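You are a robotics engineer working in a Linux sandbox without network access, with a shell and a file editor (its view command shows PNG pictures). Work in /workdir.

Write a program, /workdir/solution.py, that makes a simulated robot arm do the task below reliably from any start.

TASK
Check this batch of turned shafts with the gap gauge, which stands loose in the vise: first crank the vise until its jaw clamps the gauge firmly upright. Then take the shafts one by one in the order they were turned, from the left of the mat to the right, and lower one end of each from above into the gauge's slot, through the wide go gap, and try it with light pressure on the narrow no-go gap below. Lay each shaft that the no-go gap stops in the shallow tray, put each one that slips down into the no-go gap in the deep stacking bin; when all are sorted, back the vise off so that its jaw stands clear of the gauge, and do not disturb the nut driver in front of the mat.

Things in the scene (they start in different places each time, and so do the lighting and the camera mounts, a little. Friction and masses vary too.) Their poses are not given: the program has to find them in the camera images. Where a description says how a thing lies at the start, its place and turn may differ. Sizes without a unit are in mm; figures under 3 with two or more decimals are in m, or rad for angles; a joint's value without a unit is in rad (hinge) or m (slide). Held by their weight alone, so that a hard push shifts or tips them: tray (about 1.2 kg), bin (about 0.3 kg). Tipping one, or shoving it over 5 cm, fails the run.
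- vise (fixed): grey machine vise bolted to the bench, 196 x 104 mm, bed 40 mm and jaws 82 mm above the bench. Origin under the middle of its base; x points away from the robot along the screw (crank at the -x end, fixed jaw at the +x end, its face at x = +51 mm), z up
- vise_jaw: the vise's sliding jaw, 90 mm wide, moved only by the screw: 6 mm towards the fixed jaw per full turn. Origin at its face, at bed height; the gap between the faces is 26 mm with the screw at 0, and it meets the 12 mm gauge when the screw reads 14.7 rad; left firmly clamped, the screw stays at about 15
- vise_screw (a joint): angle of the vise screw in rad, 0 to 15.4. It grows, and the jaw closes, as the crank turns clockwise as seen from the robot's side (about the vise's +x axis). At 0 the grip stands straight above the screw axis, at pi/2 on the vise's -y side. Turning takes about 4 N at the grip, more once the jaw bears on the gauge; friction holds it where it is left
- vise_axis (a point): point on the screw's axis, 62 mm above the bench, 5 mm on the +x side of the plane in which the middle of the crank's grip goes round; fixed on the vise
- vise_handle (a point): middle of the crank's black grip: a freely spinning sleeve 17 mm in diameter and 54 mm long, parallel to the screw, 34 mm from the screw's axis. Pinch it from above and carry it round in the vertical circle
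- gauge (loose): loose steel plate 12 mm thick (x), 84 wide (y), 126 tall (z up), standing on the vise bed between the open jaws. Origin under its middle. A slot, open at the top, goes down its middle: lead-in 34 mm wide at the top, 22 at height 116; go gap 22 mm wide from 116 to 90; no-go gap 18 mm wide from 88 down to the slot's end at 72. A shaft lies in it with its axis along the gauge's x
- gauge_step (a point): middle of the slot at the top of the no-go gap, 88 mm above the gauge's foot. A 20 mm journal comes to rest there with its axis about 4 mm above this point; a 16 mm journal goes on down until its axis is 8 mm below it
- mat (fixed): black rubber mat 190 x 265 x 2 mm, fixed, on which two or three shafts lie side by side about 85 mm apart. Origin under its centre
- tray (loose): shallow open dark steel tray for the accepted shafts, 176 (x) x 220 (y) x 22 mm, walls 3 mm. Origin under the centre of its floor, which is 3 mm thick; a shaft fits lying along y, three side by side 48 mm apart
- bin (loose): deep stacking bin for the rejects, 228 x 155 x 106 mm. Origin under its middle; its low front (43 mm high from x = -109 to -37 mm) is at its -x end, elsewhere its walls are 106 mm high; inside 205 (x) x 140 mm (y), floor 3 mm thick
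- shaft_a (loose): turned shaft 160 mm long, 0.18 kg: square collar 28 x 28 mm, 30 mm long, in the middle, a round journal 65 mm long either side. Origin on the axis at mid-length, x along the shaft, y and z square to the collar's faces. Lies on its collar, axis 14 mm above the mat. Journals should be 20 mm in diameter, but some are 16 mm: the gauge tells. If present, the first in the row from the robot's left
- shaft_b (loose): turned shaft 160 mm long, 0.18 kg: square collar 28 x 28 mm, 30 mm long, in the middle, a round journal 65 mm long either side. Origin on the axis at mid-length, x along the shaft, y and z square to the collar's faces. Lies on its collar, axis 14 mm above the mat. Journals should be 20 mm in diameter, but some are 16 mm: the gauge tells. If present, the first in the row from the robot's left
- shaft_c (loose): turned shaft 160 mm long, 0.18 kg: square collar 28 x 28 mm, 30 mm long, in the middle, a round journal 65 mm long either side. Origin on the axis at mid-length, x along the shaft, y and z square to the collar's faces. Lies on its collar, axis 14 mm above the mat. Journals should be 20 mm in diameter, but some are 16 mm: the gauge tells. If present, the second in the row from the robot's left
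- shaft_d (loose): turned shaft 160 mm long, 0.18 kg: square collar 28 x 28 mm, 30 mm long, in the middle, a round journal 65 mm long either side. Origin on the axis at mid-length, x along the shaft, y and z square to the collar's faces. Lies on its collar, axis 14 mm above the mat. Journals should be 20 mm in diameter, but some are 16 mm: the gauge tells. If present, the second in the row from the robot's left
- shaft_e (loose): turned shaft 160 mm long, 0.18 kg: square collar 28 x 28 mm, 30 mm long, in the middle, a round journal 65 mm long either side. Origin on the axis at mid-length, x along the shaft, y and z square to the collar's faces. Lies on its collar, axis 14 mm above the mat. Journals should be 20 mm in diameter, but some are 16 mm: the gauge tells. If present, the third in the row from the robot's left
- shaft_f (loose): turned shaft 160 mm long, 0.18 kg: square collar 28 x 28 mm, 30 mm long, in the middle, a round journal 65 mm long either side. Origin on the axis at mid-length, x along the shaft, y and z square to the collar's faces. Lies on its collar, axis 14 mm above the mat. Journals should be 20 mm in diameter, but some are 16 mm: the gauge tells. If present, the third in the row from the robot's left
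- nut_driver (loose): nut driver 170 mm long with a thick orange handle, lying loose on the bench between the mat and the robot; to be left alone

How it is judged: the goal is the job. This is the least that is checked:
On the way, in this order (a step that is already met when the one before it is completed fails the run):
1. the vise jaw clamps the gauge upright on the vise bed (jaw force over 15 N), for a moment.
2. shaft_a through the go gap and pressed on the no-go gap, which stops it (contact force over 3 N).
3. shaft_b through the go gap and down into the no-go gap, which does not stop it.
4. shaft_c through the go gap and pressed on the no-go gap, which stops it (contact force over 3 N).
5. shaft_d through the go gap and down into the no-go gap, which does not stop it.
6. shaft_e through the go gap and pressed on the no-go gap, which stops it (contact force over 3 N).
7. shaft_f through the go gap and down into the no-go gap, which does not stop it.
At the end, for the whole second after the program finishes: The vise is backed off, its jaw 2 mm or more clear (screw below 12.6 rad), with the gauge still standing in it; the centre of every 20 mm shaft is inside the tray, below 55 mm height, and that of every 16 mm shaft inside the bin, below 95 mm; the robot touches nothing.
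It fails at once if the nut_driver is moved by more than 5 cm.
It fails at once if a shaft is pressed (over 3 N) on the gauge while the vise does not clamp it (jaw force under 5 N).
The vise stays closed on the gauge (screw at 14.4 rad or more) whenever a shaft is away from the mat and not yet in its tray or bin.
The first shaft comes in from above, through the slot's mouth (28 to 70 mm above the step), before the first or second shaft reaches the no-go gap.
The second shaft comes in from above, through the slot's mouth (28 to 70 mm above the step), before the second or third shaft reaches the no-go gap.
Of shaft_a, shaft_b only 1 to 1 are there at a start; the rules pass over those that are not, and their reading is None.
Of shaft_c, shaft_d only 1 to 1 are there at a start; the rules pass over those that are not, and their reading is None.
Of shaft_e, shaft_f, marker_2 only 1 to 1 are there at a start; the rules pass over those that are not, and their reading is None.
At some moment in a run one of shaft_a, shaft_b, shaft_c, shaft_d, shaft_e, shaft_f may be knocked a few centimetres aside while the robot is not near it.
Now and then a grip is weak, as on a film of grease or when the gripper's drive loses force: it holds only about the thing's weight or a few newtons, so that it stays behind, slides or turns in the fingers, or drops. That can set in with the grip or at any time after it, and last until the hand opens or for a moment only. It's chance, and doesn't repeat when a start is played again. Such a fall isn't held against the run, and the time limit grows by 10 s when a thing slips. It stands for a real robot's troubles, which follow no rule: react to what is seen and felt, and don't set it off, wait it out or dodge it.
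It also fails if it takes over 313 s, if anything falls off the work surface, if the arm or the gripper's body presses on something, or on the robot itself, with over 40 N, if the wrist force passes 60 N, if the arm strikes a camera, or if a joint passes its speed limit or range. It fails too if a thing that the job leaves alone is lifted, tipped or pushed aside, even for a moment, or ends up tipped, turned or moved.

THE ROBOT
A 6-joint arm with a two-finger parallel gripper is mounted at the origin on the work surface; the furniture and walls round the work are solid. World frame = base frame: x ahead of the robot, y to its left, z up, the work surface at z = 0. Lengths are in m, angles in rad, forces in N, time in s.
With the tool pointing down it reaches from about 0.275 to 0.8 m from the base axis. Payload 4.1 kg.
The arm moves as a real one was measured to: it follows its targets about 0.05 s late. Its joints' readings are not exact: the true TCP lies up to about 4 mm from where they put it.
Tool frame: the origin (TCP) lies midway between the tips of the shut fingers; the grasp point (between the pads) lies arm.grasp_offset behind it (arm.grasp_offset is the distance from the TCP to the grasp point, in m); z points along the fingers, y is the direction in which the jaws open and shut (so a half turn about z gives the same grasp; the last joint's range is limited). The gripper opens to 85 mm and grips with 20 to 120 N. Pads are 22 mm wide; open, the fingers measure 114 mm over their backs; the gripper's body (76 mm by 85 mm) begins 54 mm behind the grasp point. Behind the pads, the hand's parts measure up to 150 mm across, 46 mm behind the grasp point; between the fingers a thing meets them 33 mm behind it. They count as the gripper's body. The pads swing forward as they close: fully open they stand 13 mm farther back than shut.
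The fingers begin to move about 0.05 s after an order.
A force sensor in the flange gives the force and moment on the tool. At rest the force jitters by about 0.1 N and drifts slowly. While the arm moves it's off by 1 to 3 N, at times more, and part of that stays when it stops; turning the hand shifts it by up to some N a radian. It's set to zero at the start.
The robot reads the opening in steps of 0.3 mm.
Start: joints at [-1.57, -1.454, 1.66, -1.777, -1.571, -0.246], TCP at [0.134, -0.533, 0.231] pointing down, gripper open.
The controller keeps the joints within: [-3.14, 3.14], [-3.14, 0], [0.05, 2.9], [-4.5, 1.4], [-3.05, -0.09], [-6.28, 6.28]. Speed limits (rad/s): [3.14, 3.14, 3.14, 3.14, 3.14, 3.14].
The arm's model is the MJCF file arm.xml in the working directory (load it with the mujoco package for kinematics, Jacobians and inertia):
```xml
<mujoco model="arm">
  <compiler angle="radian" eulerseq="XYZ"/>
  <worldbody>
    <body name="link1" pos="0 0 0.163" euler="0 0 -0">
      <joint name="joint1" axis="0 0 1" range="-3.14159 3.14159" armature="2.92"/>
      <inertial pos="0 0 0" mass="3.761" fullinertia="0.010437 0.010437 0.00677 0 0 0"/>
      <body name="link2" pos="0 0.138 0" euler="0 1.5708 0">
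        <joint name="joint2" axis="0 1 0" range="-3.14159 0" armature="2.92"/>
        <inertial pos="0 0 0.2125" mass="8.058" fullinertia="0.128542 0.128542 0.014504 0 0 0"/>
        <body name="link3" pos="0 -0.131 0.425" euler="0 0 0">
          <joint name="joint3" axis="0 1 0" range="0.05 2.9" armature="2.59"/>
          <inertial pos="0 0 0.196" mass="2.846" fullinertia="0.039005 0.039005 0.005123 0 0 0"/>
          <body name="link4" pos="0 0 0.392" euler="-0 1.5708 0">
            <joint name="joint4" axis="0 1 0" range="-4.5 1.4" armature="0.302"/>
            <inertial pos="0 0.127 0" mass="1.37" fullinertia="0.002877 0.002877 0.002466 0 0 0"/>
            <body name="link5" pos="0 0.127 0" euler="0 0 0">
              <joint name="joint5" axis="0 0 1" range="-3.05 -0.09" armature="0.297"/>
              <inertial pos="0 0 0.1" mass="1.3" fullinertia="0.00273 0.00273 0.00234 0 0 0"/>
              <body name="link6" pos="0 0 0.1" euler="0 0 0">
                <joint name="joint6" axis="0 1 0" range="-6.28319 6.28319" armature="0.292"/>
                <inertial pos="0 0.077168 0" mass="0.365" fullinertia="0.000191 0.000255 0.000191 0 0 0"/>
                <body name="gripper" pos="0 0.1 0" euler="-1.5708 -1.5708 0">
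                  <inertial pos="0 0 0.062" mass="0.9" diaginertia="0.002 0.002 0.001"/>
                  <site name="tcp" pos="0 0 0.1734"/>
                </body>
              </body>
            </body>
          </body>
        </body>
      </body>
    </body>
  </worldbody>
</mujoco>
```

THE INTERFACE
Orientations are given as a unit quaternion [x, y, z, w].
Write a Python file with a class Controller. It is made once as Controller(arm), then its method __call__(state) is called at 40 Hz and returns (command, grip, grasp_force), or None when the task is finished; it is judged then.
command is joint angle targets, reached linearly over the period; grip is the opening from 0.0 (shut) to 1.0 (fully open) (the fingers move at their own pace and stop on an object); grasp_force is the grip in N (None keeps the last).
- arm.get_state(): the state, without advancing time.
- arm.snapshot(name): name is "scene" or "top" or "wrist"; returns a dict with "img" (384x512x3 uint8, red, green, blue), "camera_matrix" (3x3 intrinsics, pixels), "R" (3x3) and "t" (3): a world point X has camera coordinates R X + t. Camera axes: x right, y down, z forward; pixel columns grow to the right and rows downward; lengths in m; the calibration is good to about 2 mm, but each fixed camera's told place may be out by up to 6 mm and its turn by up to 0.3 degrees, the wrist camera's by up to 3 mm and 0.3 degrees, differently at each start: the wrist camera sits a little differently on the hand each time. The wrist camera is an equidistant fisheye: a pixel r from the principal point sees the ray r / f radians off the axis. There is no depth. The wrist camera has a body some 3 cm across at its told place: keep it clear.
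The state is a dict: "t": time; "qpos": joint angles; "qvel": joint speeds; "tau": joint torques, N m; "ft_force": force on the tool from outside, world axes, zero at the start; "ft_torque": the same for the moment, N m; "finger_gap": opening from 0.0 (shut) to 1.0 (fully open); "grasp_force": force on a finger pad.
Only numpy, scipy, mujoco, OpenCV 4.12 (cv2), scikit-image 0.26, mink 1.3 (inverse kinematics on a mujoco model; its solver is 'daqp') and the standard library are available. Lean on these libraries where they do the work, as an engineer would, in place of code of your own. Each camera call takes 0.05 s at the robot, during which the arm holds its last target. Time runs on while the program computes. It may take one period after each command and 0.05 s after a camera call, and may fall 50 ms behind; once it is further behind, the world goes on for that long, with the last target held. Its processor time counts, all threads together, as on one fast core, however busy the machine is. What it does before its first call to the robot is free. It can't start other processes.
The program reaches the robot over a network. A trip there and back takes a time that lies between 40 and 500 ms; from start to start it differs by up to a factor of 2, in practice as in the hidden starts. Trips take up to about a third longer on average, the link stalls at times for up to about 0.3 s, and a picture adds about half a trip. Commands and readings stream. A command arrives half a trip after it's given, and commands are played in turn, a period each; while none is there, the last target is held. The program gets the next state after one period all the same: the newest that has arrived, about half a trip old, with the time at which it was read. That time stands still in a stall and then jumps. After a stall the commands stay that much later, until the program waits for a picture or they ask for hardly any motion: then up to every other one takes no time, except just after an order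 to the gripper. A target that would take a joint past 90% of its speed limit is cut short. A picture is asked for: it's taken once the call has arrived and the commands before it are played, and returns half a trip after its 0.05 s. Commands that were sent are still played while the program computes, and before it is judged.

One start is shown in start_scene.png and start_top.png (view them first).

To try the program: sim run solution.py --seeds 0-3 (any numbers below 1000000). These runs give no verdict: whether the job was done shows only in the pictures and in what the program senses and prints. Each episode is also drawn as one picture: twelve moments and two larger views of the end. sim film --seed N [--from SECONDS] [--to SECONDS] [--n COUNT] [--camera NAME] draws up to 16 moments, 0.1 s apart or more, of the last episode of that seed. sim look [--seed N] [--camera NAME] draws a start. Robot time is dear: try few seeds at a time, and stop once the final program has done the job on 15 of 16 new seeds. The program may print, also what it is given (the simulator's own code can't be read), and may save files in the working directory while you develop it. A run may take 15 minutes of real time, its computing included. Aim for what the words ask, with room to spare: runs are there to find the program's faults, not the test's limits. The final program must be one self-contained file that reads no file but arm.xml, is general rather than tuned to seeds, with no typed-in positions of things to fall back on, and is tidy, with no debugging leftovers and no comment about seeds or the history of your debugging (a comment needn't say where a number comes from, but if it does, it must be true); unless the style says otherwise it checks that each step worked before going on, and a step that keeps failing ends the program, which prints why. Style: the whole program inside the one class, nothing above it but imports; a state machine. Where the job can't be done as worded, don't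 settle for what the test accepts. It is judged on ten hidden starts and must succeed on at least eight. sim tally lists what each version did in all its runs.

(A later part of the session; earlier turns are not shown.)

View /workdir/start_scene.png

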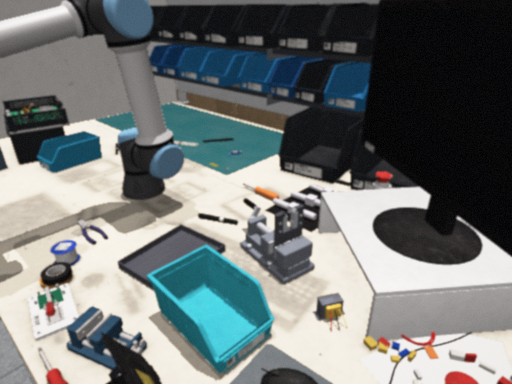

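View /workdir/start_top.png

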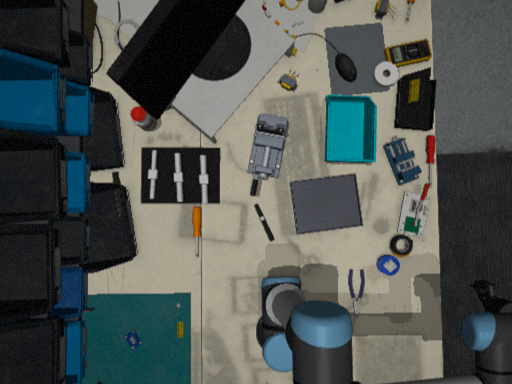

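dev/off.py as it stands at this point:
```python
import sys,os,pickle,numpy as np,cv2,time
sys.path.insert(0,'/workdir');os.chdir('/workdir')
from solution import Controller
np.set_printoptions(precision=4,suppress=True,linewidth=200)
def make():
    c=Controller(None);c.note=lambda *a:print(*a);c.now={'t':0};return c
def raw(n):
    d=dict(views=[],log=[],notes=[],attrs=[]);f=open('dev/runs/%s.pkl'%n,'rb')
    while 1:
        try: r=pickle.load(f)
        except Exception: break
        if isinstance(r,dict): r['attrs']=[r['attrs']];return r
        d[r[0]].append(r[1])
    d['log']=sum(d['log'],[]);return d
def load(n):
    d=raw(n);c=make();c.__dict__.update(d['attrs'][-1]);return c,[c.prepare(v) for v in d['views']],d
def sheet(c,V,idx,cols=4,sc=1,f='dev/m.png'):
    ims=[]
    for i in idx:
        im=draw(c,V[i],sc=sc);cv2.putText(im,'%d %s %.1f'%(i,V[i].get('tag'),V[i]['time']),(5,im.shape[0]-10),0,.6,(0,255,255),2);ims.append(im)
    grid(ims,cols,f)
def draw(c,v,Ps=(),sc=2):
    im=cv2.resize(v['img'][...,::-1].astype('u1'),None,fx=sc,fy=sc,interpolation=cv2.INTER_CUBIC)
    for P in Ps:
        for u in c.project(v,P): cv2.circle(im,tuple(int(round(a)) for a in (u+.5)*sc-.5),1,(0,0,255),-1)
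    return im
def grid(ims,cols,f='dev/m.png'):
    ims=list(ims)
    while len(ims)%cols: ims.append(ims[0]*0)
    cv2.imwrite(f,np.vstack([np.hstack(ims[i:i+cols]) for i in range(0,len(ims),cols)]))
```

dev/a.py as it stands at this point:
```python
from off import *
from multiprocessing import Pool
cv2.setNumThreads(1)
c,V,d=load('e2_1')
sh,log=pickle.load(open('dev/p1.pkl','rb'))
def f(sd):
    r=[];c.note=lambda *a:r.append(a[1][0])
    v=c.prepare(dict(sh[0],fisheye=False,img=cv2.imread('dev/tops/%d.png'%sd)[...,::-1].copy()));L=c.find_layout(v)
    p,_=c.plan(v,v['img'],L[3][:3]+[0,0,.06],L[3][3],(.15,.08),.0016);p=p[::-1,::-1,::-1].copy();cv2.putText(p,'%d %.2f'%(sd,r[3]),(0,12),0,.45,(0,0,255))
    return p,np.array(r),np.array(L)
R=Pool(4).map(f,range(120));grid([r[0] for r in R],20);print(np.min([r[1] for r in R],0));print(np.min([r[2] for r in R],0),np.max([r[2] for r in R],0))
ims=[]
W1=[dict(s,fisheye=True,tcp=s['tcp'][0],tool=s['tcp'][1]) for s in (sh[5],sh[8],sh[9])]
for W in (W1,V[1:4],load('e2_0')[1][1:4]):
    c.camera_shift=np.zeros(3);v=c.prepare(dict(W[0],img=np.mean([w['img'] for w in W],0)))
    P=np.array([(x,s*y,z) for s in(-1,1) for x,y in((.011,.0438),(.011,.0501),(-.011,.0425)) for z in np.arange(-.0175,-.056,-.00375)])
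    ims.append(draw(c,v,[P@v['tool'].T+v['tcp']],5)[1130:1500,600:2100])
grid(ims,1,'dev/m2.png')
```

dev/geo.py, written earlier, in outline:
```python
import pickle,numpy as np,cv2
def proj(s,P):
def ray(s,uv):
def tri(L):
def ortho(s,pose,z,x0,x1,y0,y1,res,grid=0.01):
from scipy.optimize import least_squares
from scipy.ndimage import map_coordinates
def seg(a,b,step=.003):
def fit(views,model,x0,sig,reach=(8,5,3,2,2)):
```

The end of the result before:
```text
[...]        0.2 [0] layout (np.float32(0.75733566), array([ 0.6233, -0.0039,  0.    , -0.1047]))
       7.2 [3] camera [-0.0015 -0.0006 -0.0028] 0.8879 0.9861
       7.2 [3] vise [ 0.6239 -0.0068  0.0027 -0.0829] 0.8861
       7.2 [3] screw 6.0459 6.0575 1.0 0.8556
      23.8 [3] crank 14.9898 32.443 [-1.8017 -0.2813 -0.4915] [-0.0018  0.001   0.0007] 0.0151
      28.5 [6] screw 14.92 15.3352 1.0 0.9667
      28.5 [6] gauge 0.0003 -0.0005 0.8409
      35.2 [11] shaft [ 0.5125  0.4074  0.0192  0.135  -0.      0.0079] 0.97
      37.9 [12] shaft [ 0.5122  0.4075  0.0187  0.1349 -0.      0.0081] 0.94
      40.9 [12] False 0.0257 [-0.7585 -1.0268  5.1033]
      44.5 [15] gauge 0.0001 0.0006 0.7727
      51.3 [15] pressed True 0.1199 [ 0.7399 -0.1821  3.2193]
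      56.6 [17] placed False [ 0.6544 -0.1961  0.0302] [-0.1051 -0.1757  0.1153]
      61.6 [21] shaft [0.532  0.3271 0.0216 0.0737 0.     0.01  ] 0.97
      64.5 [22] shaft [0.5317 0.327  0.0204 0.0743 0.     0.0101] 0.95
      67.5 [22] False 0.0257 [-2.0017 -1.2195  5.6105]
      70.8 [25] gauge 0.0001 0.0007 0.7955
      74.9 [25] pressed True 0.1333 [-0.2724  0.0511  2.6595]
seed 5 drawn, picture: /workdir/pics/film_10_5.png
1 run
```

```bash
cd /workdir; cat > dev/a.py <<'E'
from off import *
c,V,d=load('e3_0');print(len(V));sheet(c,V,[7,8,9,10,27,28,29,30,35,36,37,38,13,15,16,26,17,18,20,39])
c,V,d=load('e3_1');print(len(V));sheet(c,V,[7,8,9,10,27,28,29,30,13,14,15,16,17,18,19,20,25,26,31,33],f='dev/m2.png')
for n in ('e3_0','e3_1'):
  L=raw(n)['log']
  for tag in ('in0','in1'):
    A=np.array([l[1:] for l in L if l[0]==tag]);print(tag);print(np.c_[A[:,0],A[:,3]*1000,A[:,6]*1000,A[:,7:10]][-32::3].round(1))
E
python dev/a.py
```

View /workdir/dev/m.png

View /workdir/dev/m2.png

```text
41
34
in0
[[ 57.6 127.8 127.1   0.1  -1.    1.2]
 [ 57.6 127.5 126.7   0.2  -1.6   1.4]
 [ 57.7 127.2 126.3   0.2  -2.1   2. ]
 [ 57.8 126.8 125.9   0.4  -2.8   2.3]
 [ 57.9 126.5 125.6   0.5  -3.5   2.5]
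 [ 57.9 126.2 125.2   0.1  -3.8   3. ]
 [ 58.  125.9 124.8  -0.1  -3.8   4.2]
 [ 58.1 125.7 125.8  -0.6  -4.1   5.8]
 [ 58.2 125.5 125.8  -0.2  -2.8   4.9]
 [ 58.2 126.  125.8   0.1  -1.3   1.5]
 [ 58.3 126.  125.8   0.5  -1.8   2.3]]
in1
[[ 82.9 116.5 115.7  -0.4  -0.   -0.2]
 [ 82.9 116.1 115.3  -0.    0.2  -0.1]
 [ 83.  115.7 114.9  -0.    0.4   0.1]
 [ 83.1 115.4 114.6  -0.2  -0.    0.1]
 [ 83.2 115.1 114.2  -0.6  -0.1   2.1]
 [ 83.2 114.9 113.8  -0.9   0.3   3.7]
 [ 83.3 114.7 113.4  -1.1   0.2   5.6]
 [ 83.4 114.5 114.6  -1.8  -0.1   7.5]
 [ 83.5 114.3 114.6  -1.7   0.2   9.5]
 [ 83.5 114.7 114.6   0.4   0.1   4. ]
 [ 83.6 114.9 114.6   0.3  -0.2   2.4]]
in0
[[ 50.5 116.1 115.4   0.1  -0.2  -0.1]
 [ 50.6 115.8 115.1   0.3  -0.2  -0.3]
 [ 50.6 115.4 114.7   0.1  -0.1  -0.1]
 [ 50.7 115.  114.3   0.2  -0.1  -0.3]
 [ 50.8 114.7 113.9  -0.2  -0.2   2.2]
 [ 50.9 114.6 113.6  -0.7  -0.2   3.7]
 [ 50.9 114.4 113.2  -1.3  -0.    5.6]
 [ 51.  114.2 114.3  -1.3  -0.    7.7]
 [ 51.1 114.1 114.3  -1.4  -0.1   8.6]
 [ 51.2 114.7 114.3   0.4  -0.3   2. ]
 [ 51.2 114.6 114.3   0.8  -0.4   3. ]]
in1
[[ 74.1 129.6 128.9   0.1   0.1  -0.1]
 [ 74.2 129.3 128.6   0.2  -0.7   0.5]
 [ 74.2 128.9 128.2  -0.1  -1.2   1. ]
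 [ 74.3 128.6 127.8  -0.4  -1.3   1.8]
 [ 74.4 128.4 127.4  -0.7  -0.9   3.2]
 [ 74.5 128.1 127.1  -1.3  -1.3   4.1]
 [ 74.5 127.9 126.7  -1.7  -0.7   5.5]
 [ 74.6 127.7 127.7  -1.9  -0.8   7.1]
 [ 74.6 127.7 127.7  -1.9  -0.8   7.1]
 [ 74.8 127.3 127.7  -2.8  -0.9   8.3]
 [ 74.8 127.6 127.7  -0.8  -0.4   4.8]]
```

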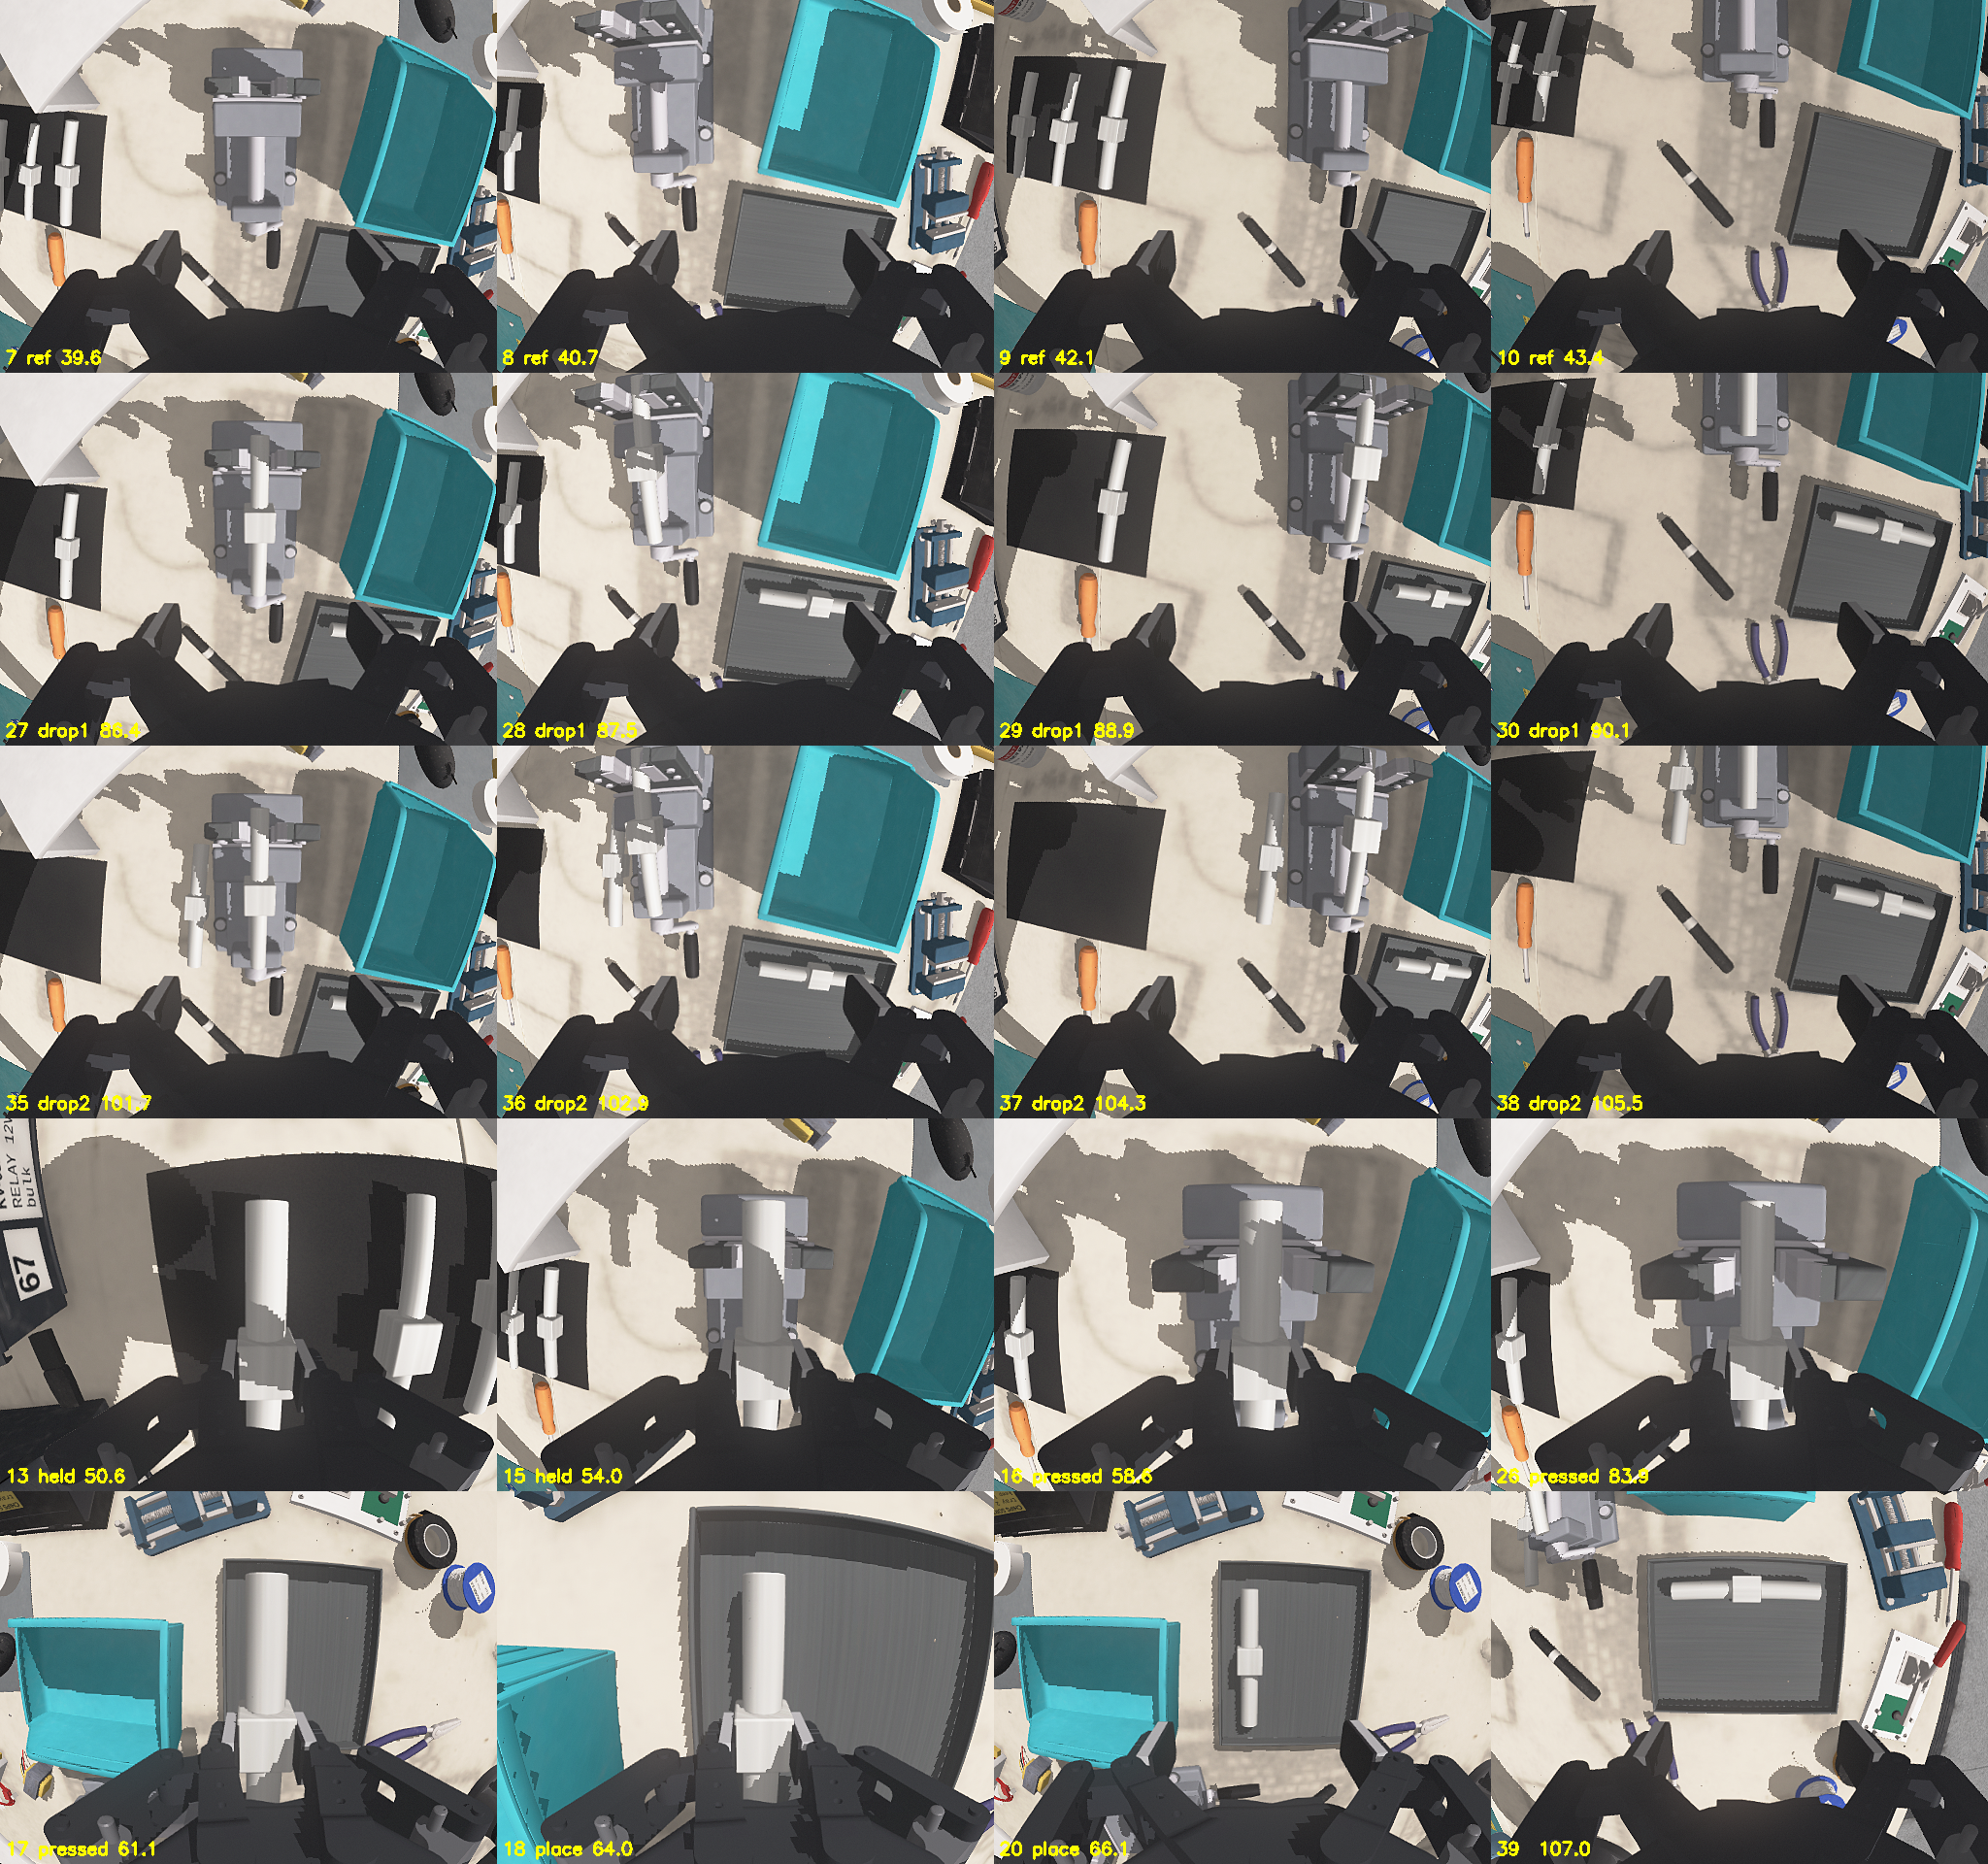

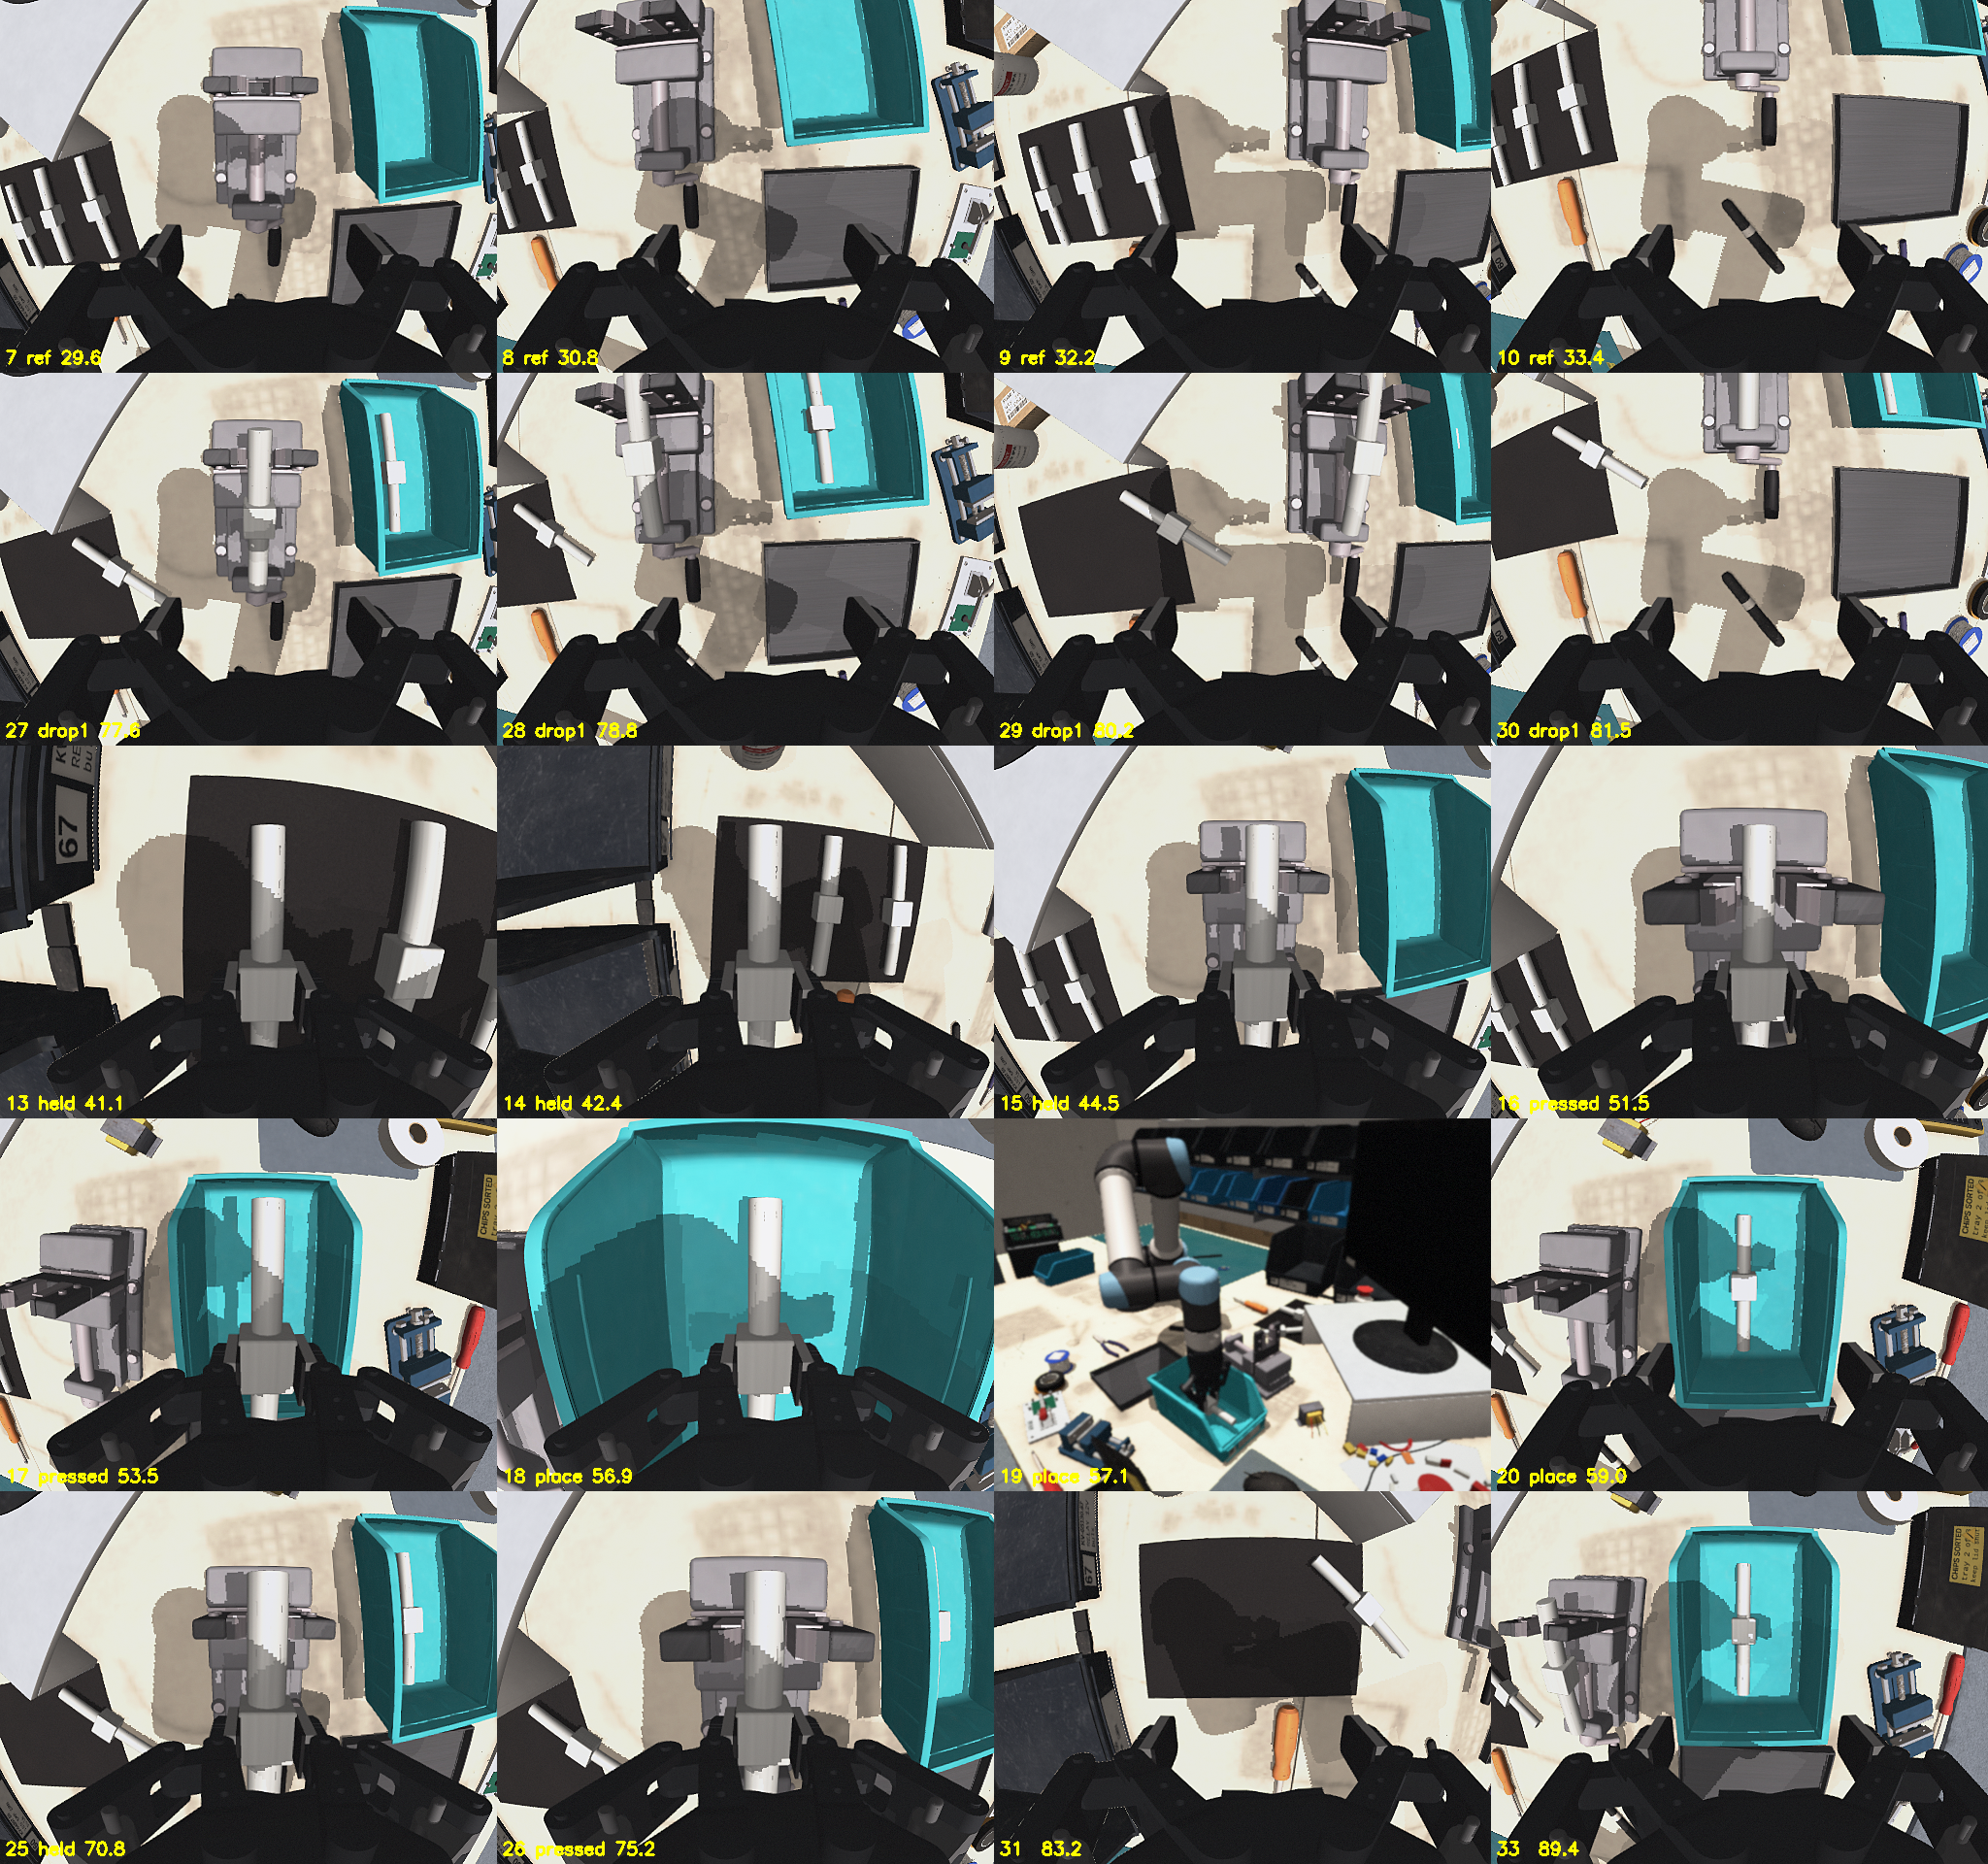

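```bash
cd /workdir; cat > dev/a.py <<'E'
from off import *
def tint(v):
    L=np.log(cv2.GaussianBlur(v['img'].astype('f'),(0,0),1.2)+10)
    return np.dstack([L[...,0]-L[...,2],2*L[...,1]-L[...,0]-L[...,2]])
ims=[]
for n,pairs in (('e3_0',((35,7),(37,9),(38,10))),('e3_1',((27,7),(29,9),(31,11)))):
    c,V,d=load(n);v=V[11];P=c.plan(v,v['log'],c.mat[:3],c.mat[3],(.085,.12),.002)[0];T=c.plan(v,tint(v),c.mat[:3],c.mat[3],(.085,.12),.002)[0]
    m=(P>np.median(P)+.5)&(T[...,0]>-.3);t0=np.median(T[m],0);print(t0,np.percentile(T[m],[10,90],axis=0),np.median(P),np.percentile(P[m],[5,50,95]));dark=np.median(P)
    for i,j in pairs:
        v,r=V[i],V[j];t=tint(v);dist=np.linalg.norm(t-t0,axis=2)
        st=np.exp(-(dist/.05)**2)*np.clip((v['log']-dark-.25)/.2,0,1)
        g=np.median(v['log']-r['log']);ch=np.clip(np.hypot((v['log']-r['log']-g)/.12,np.linalg.norm(t-tint(r),axis=2)/.05)-.3,0,1)
        ims+=[draw(c,v,sc=1),np.clip(np.dstack([128+(t[...,0]-t0[0])*-700,128+(t[...,1]-t0[1])*700,128+(t[...,0]-t0[0])*700]),0,255).astype('u1')]+[cv2.cvtColor((a*255).astype('u1'),cv2.COLOR_GRAY2BGR) for a in (st,st*ch)]
grid([i[:310] for i in ims],4)
E
python dev/a.py
```

View /workdir/dev/m.png

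```text
[0.0294 0.0017] [[ 0.0161 -0.002 ]
 [ 0.0472  0.0038]] 4.507957 [5.0834 5.5125 5.5918]
[0.0422 0.003 ] [[-0.0226 -0.0168]
 [ 0.046   0.0078]] 4.2683935 [4.8631 5.2629 5.5629]
```

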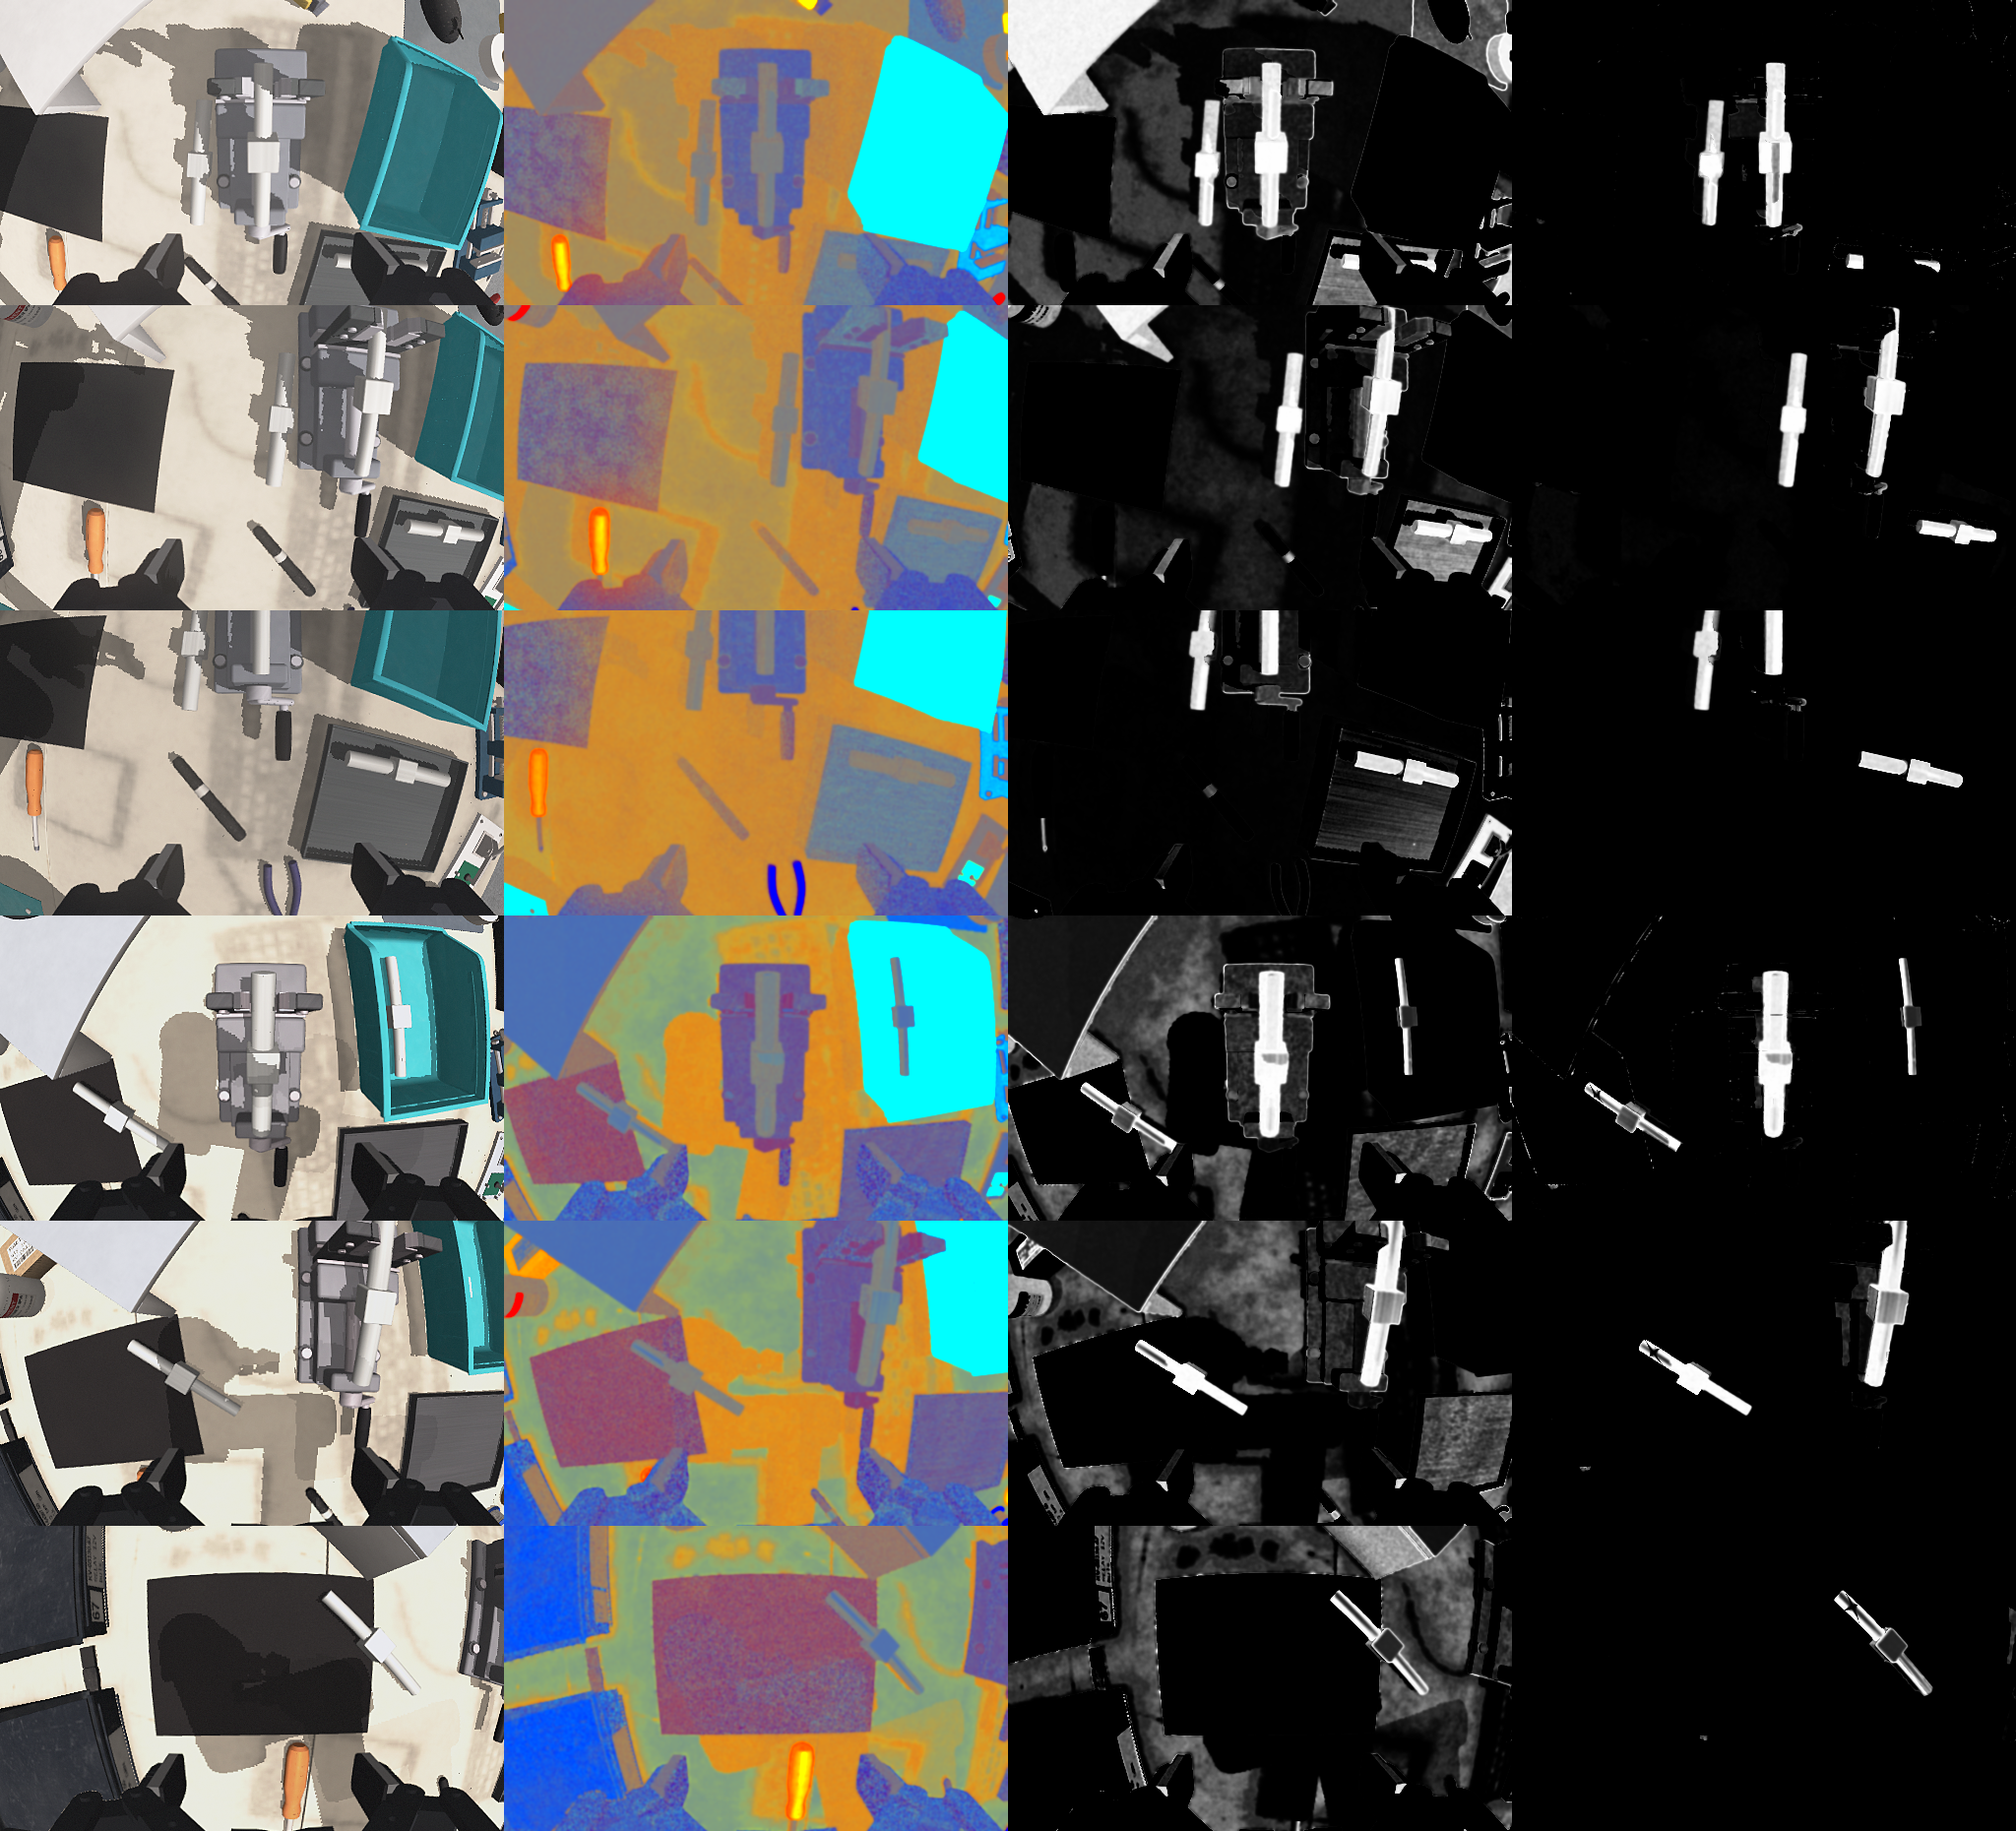

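```bash
cd /workdir; cat > dev/a.py <<'E'
from geo import *
sh,log=pickle.load(open('dev/p1.pkl','rb'))
h=lambda x,y:((x%1024)/2-.25,(y%768)/2-.25)
print('riser',tri([(sh[5],h(216,345)),(sh[7],h(1225,483)),(sh[8],h(165,973)),(sh[10],h(190,185))]))
print('leg',tri([(sh[5],h(311,302)),(sh[8],h(290,974)),(sh[10],h(289,309))]))
cv2.imwrite('dev/m.png',np.hstack([cv2.resize(sh[i]['img'][:300,:200,::-1],None,fx=4,fy=4,interpolation=cv2.INTER_CUBIC) for i in (15,16)]))
for uv,uv2 in (((375,0),(108,74)),((362,140),(160,117))):
  for z in (0.1,.2,.3,.4,.5,.6):
    o,d=ray(sh[1],uv);print(z,o+d*(z-o[2])/d[2],end=' ')
    o,d=ray(sh[0],uv2);print(o+d*(z-o[2])/d[2])
from off import *
c,V,d=load('e3_1');v=V[31];print(c.mat)
def ray2(v,uv): return ray(dict(v,name='wrist'),uv)
E
python dev/a.py
```

View /workdir/dev/m.png

```text
riser [0.6243 0.2083 0.1263]
leg [0.6261 0.2045 0.0002]
0.1 [  82.8324 -151.9996    0.1   ] [0.7987 0.5255 0.1   ]
0.2 [  66.3752 -121.4923    0.2   ] [0.768  0.4925 0.2   ]
0.3 [ 49.918  -90.9851   0.3   ] [0.7374 0.4595 0.3   ]
0.4 [ 33.4608 -60.4778   0.4   ] [0.7067 0.4266 0.4   ]
0.5 [ 17.0036 -29.9705   0.5   ] [0.6761 0.3936 0.5   ]
0.6 [0.5464 0.5367 0.6   ] [0.6454 0.3606 0.6   ]
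0.1 [0.4778 0.7166 0.1   ] [0.663  0.3678 0.1   ]
0.2 [0.6129 0.4555 0.2   ] [0.6427 0.3468 0.2   ]
0.3 [0.748  0.1944 0.3   ] [0.6224 0.3259 0.3   ]
0.4 [ 0.8831 -0.0667  0.4   ] [0.6022 0.305  0.4   ]
0.5 [ 1.0182 -0.3277  0.5   ] [0.5819 0.2841 0.5   ]
0.6 [ 1.1534 -0.5888  0.6   ] [0.5616 0.2631 0.6   ]
[0.525  0.3258 0.     0.0524]
```

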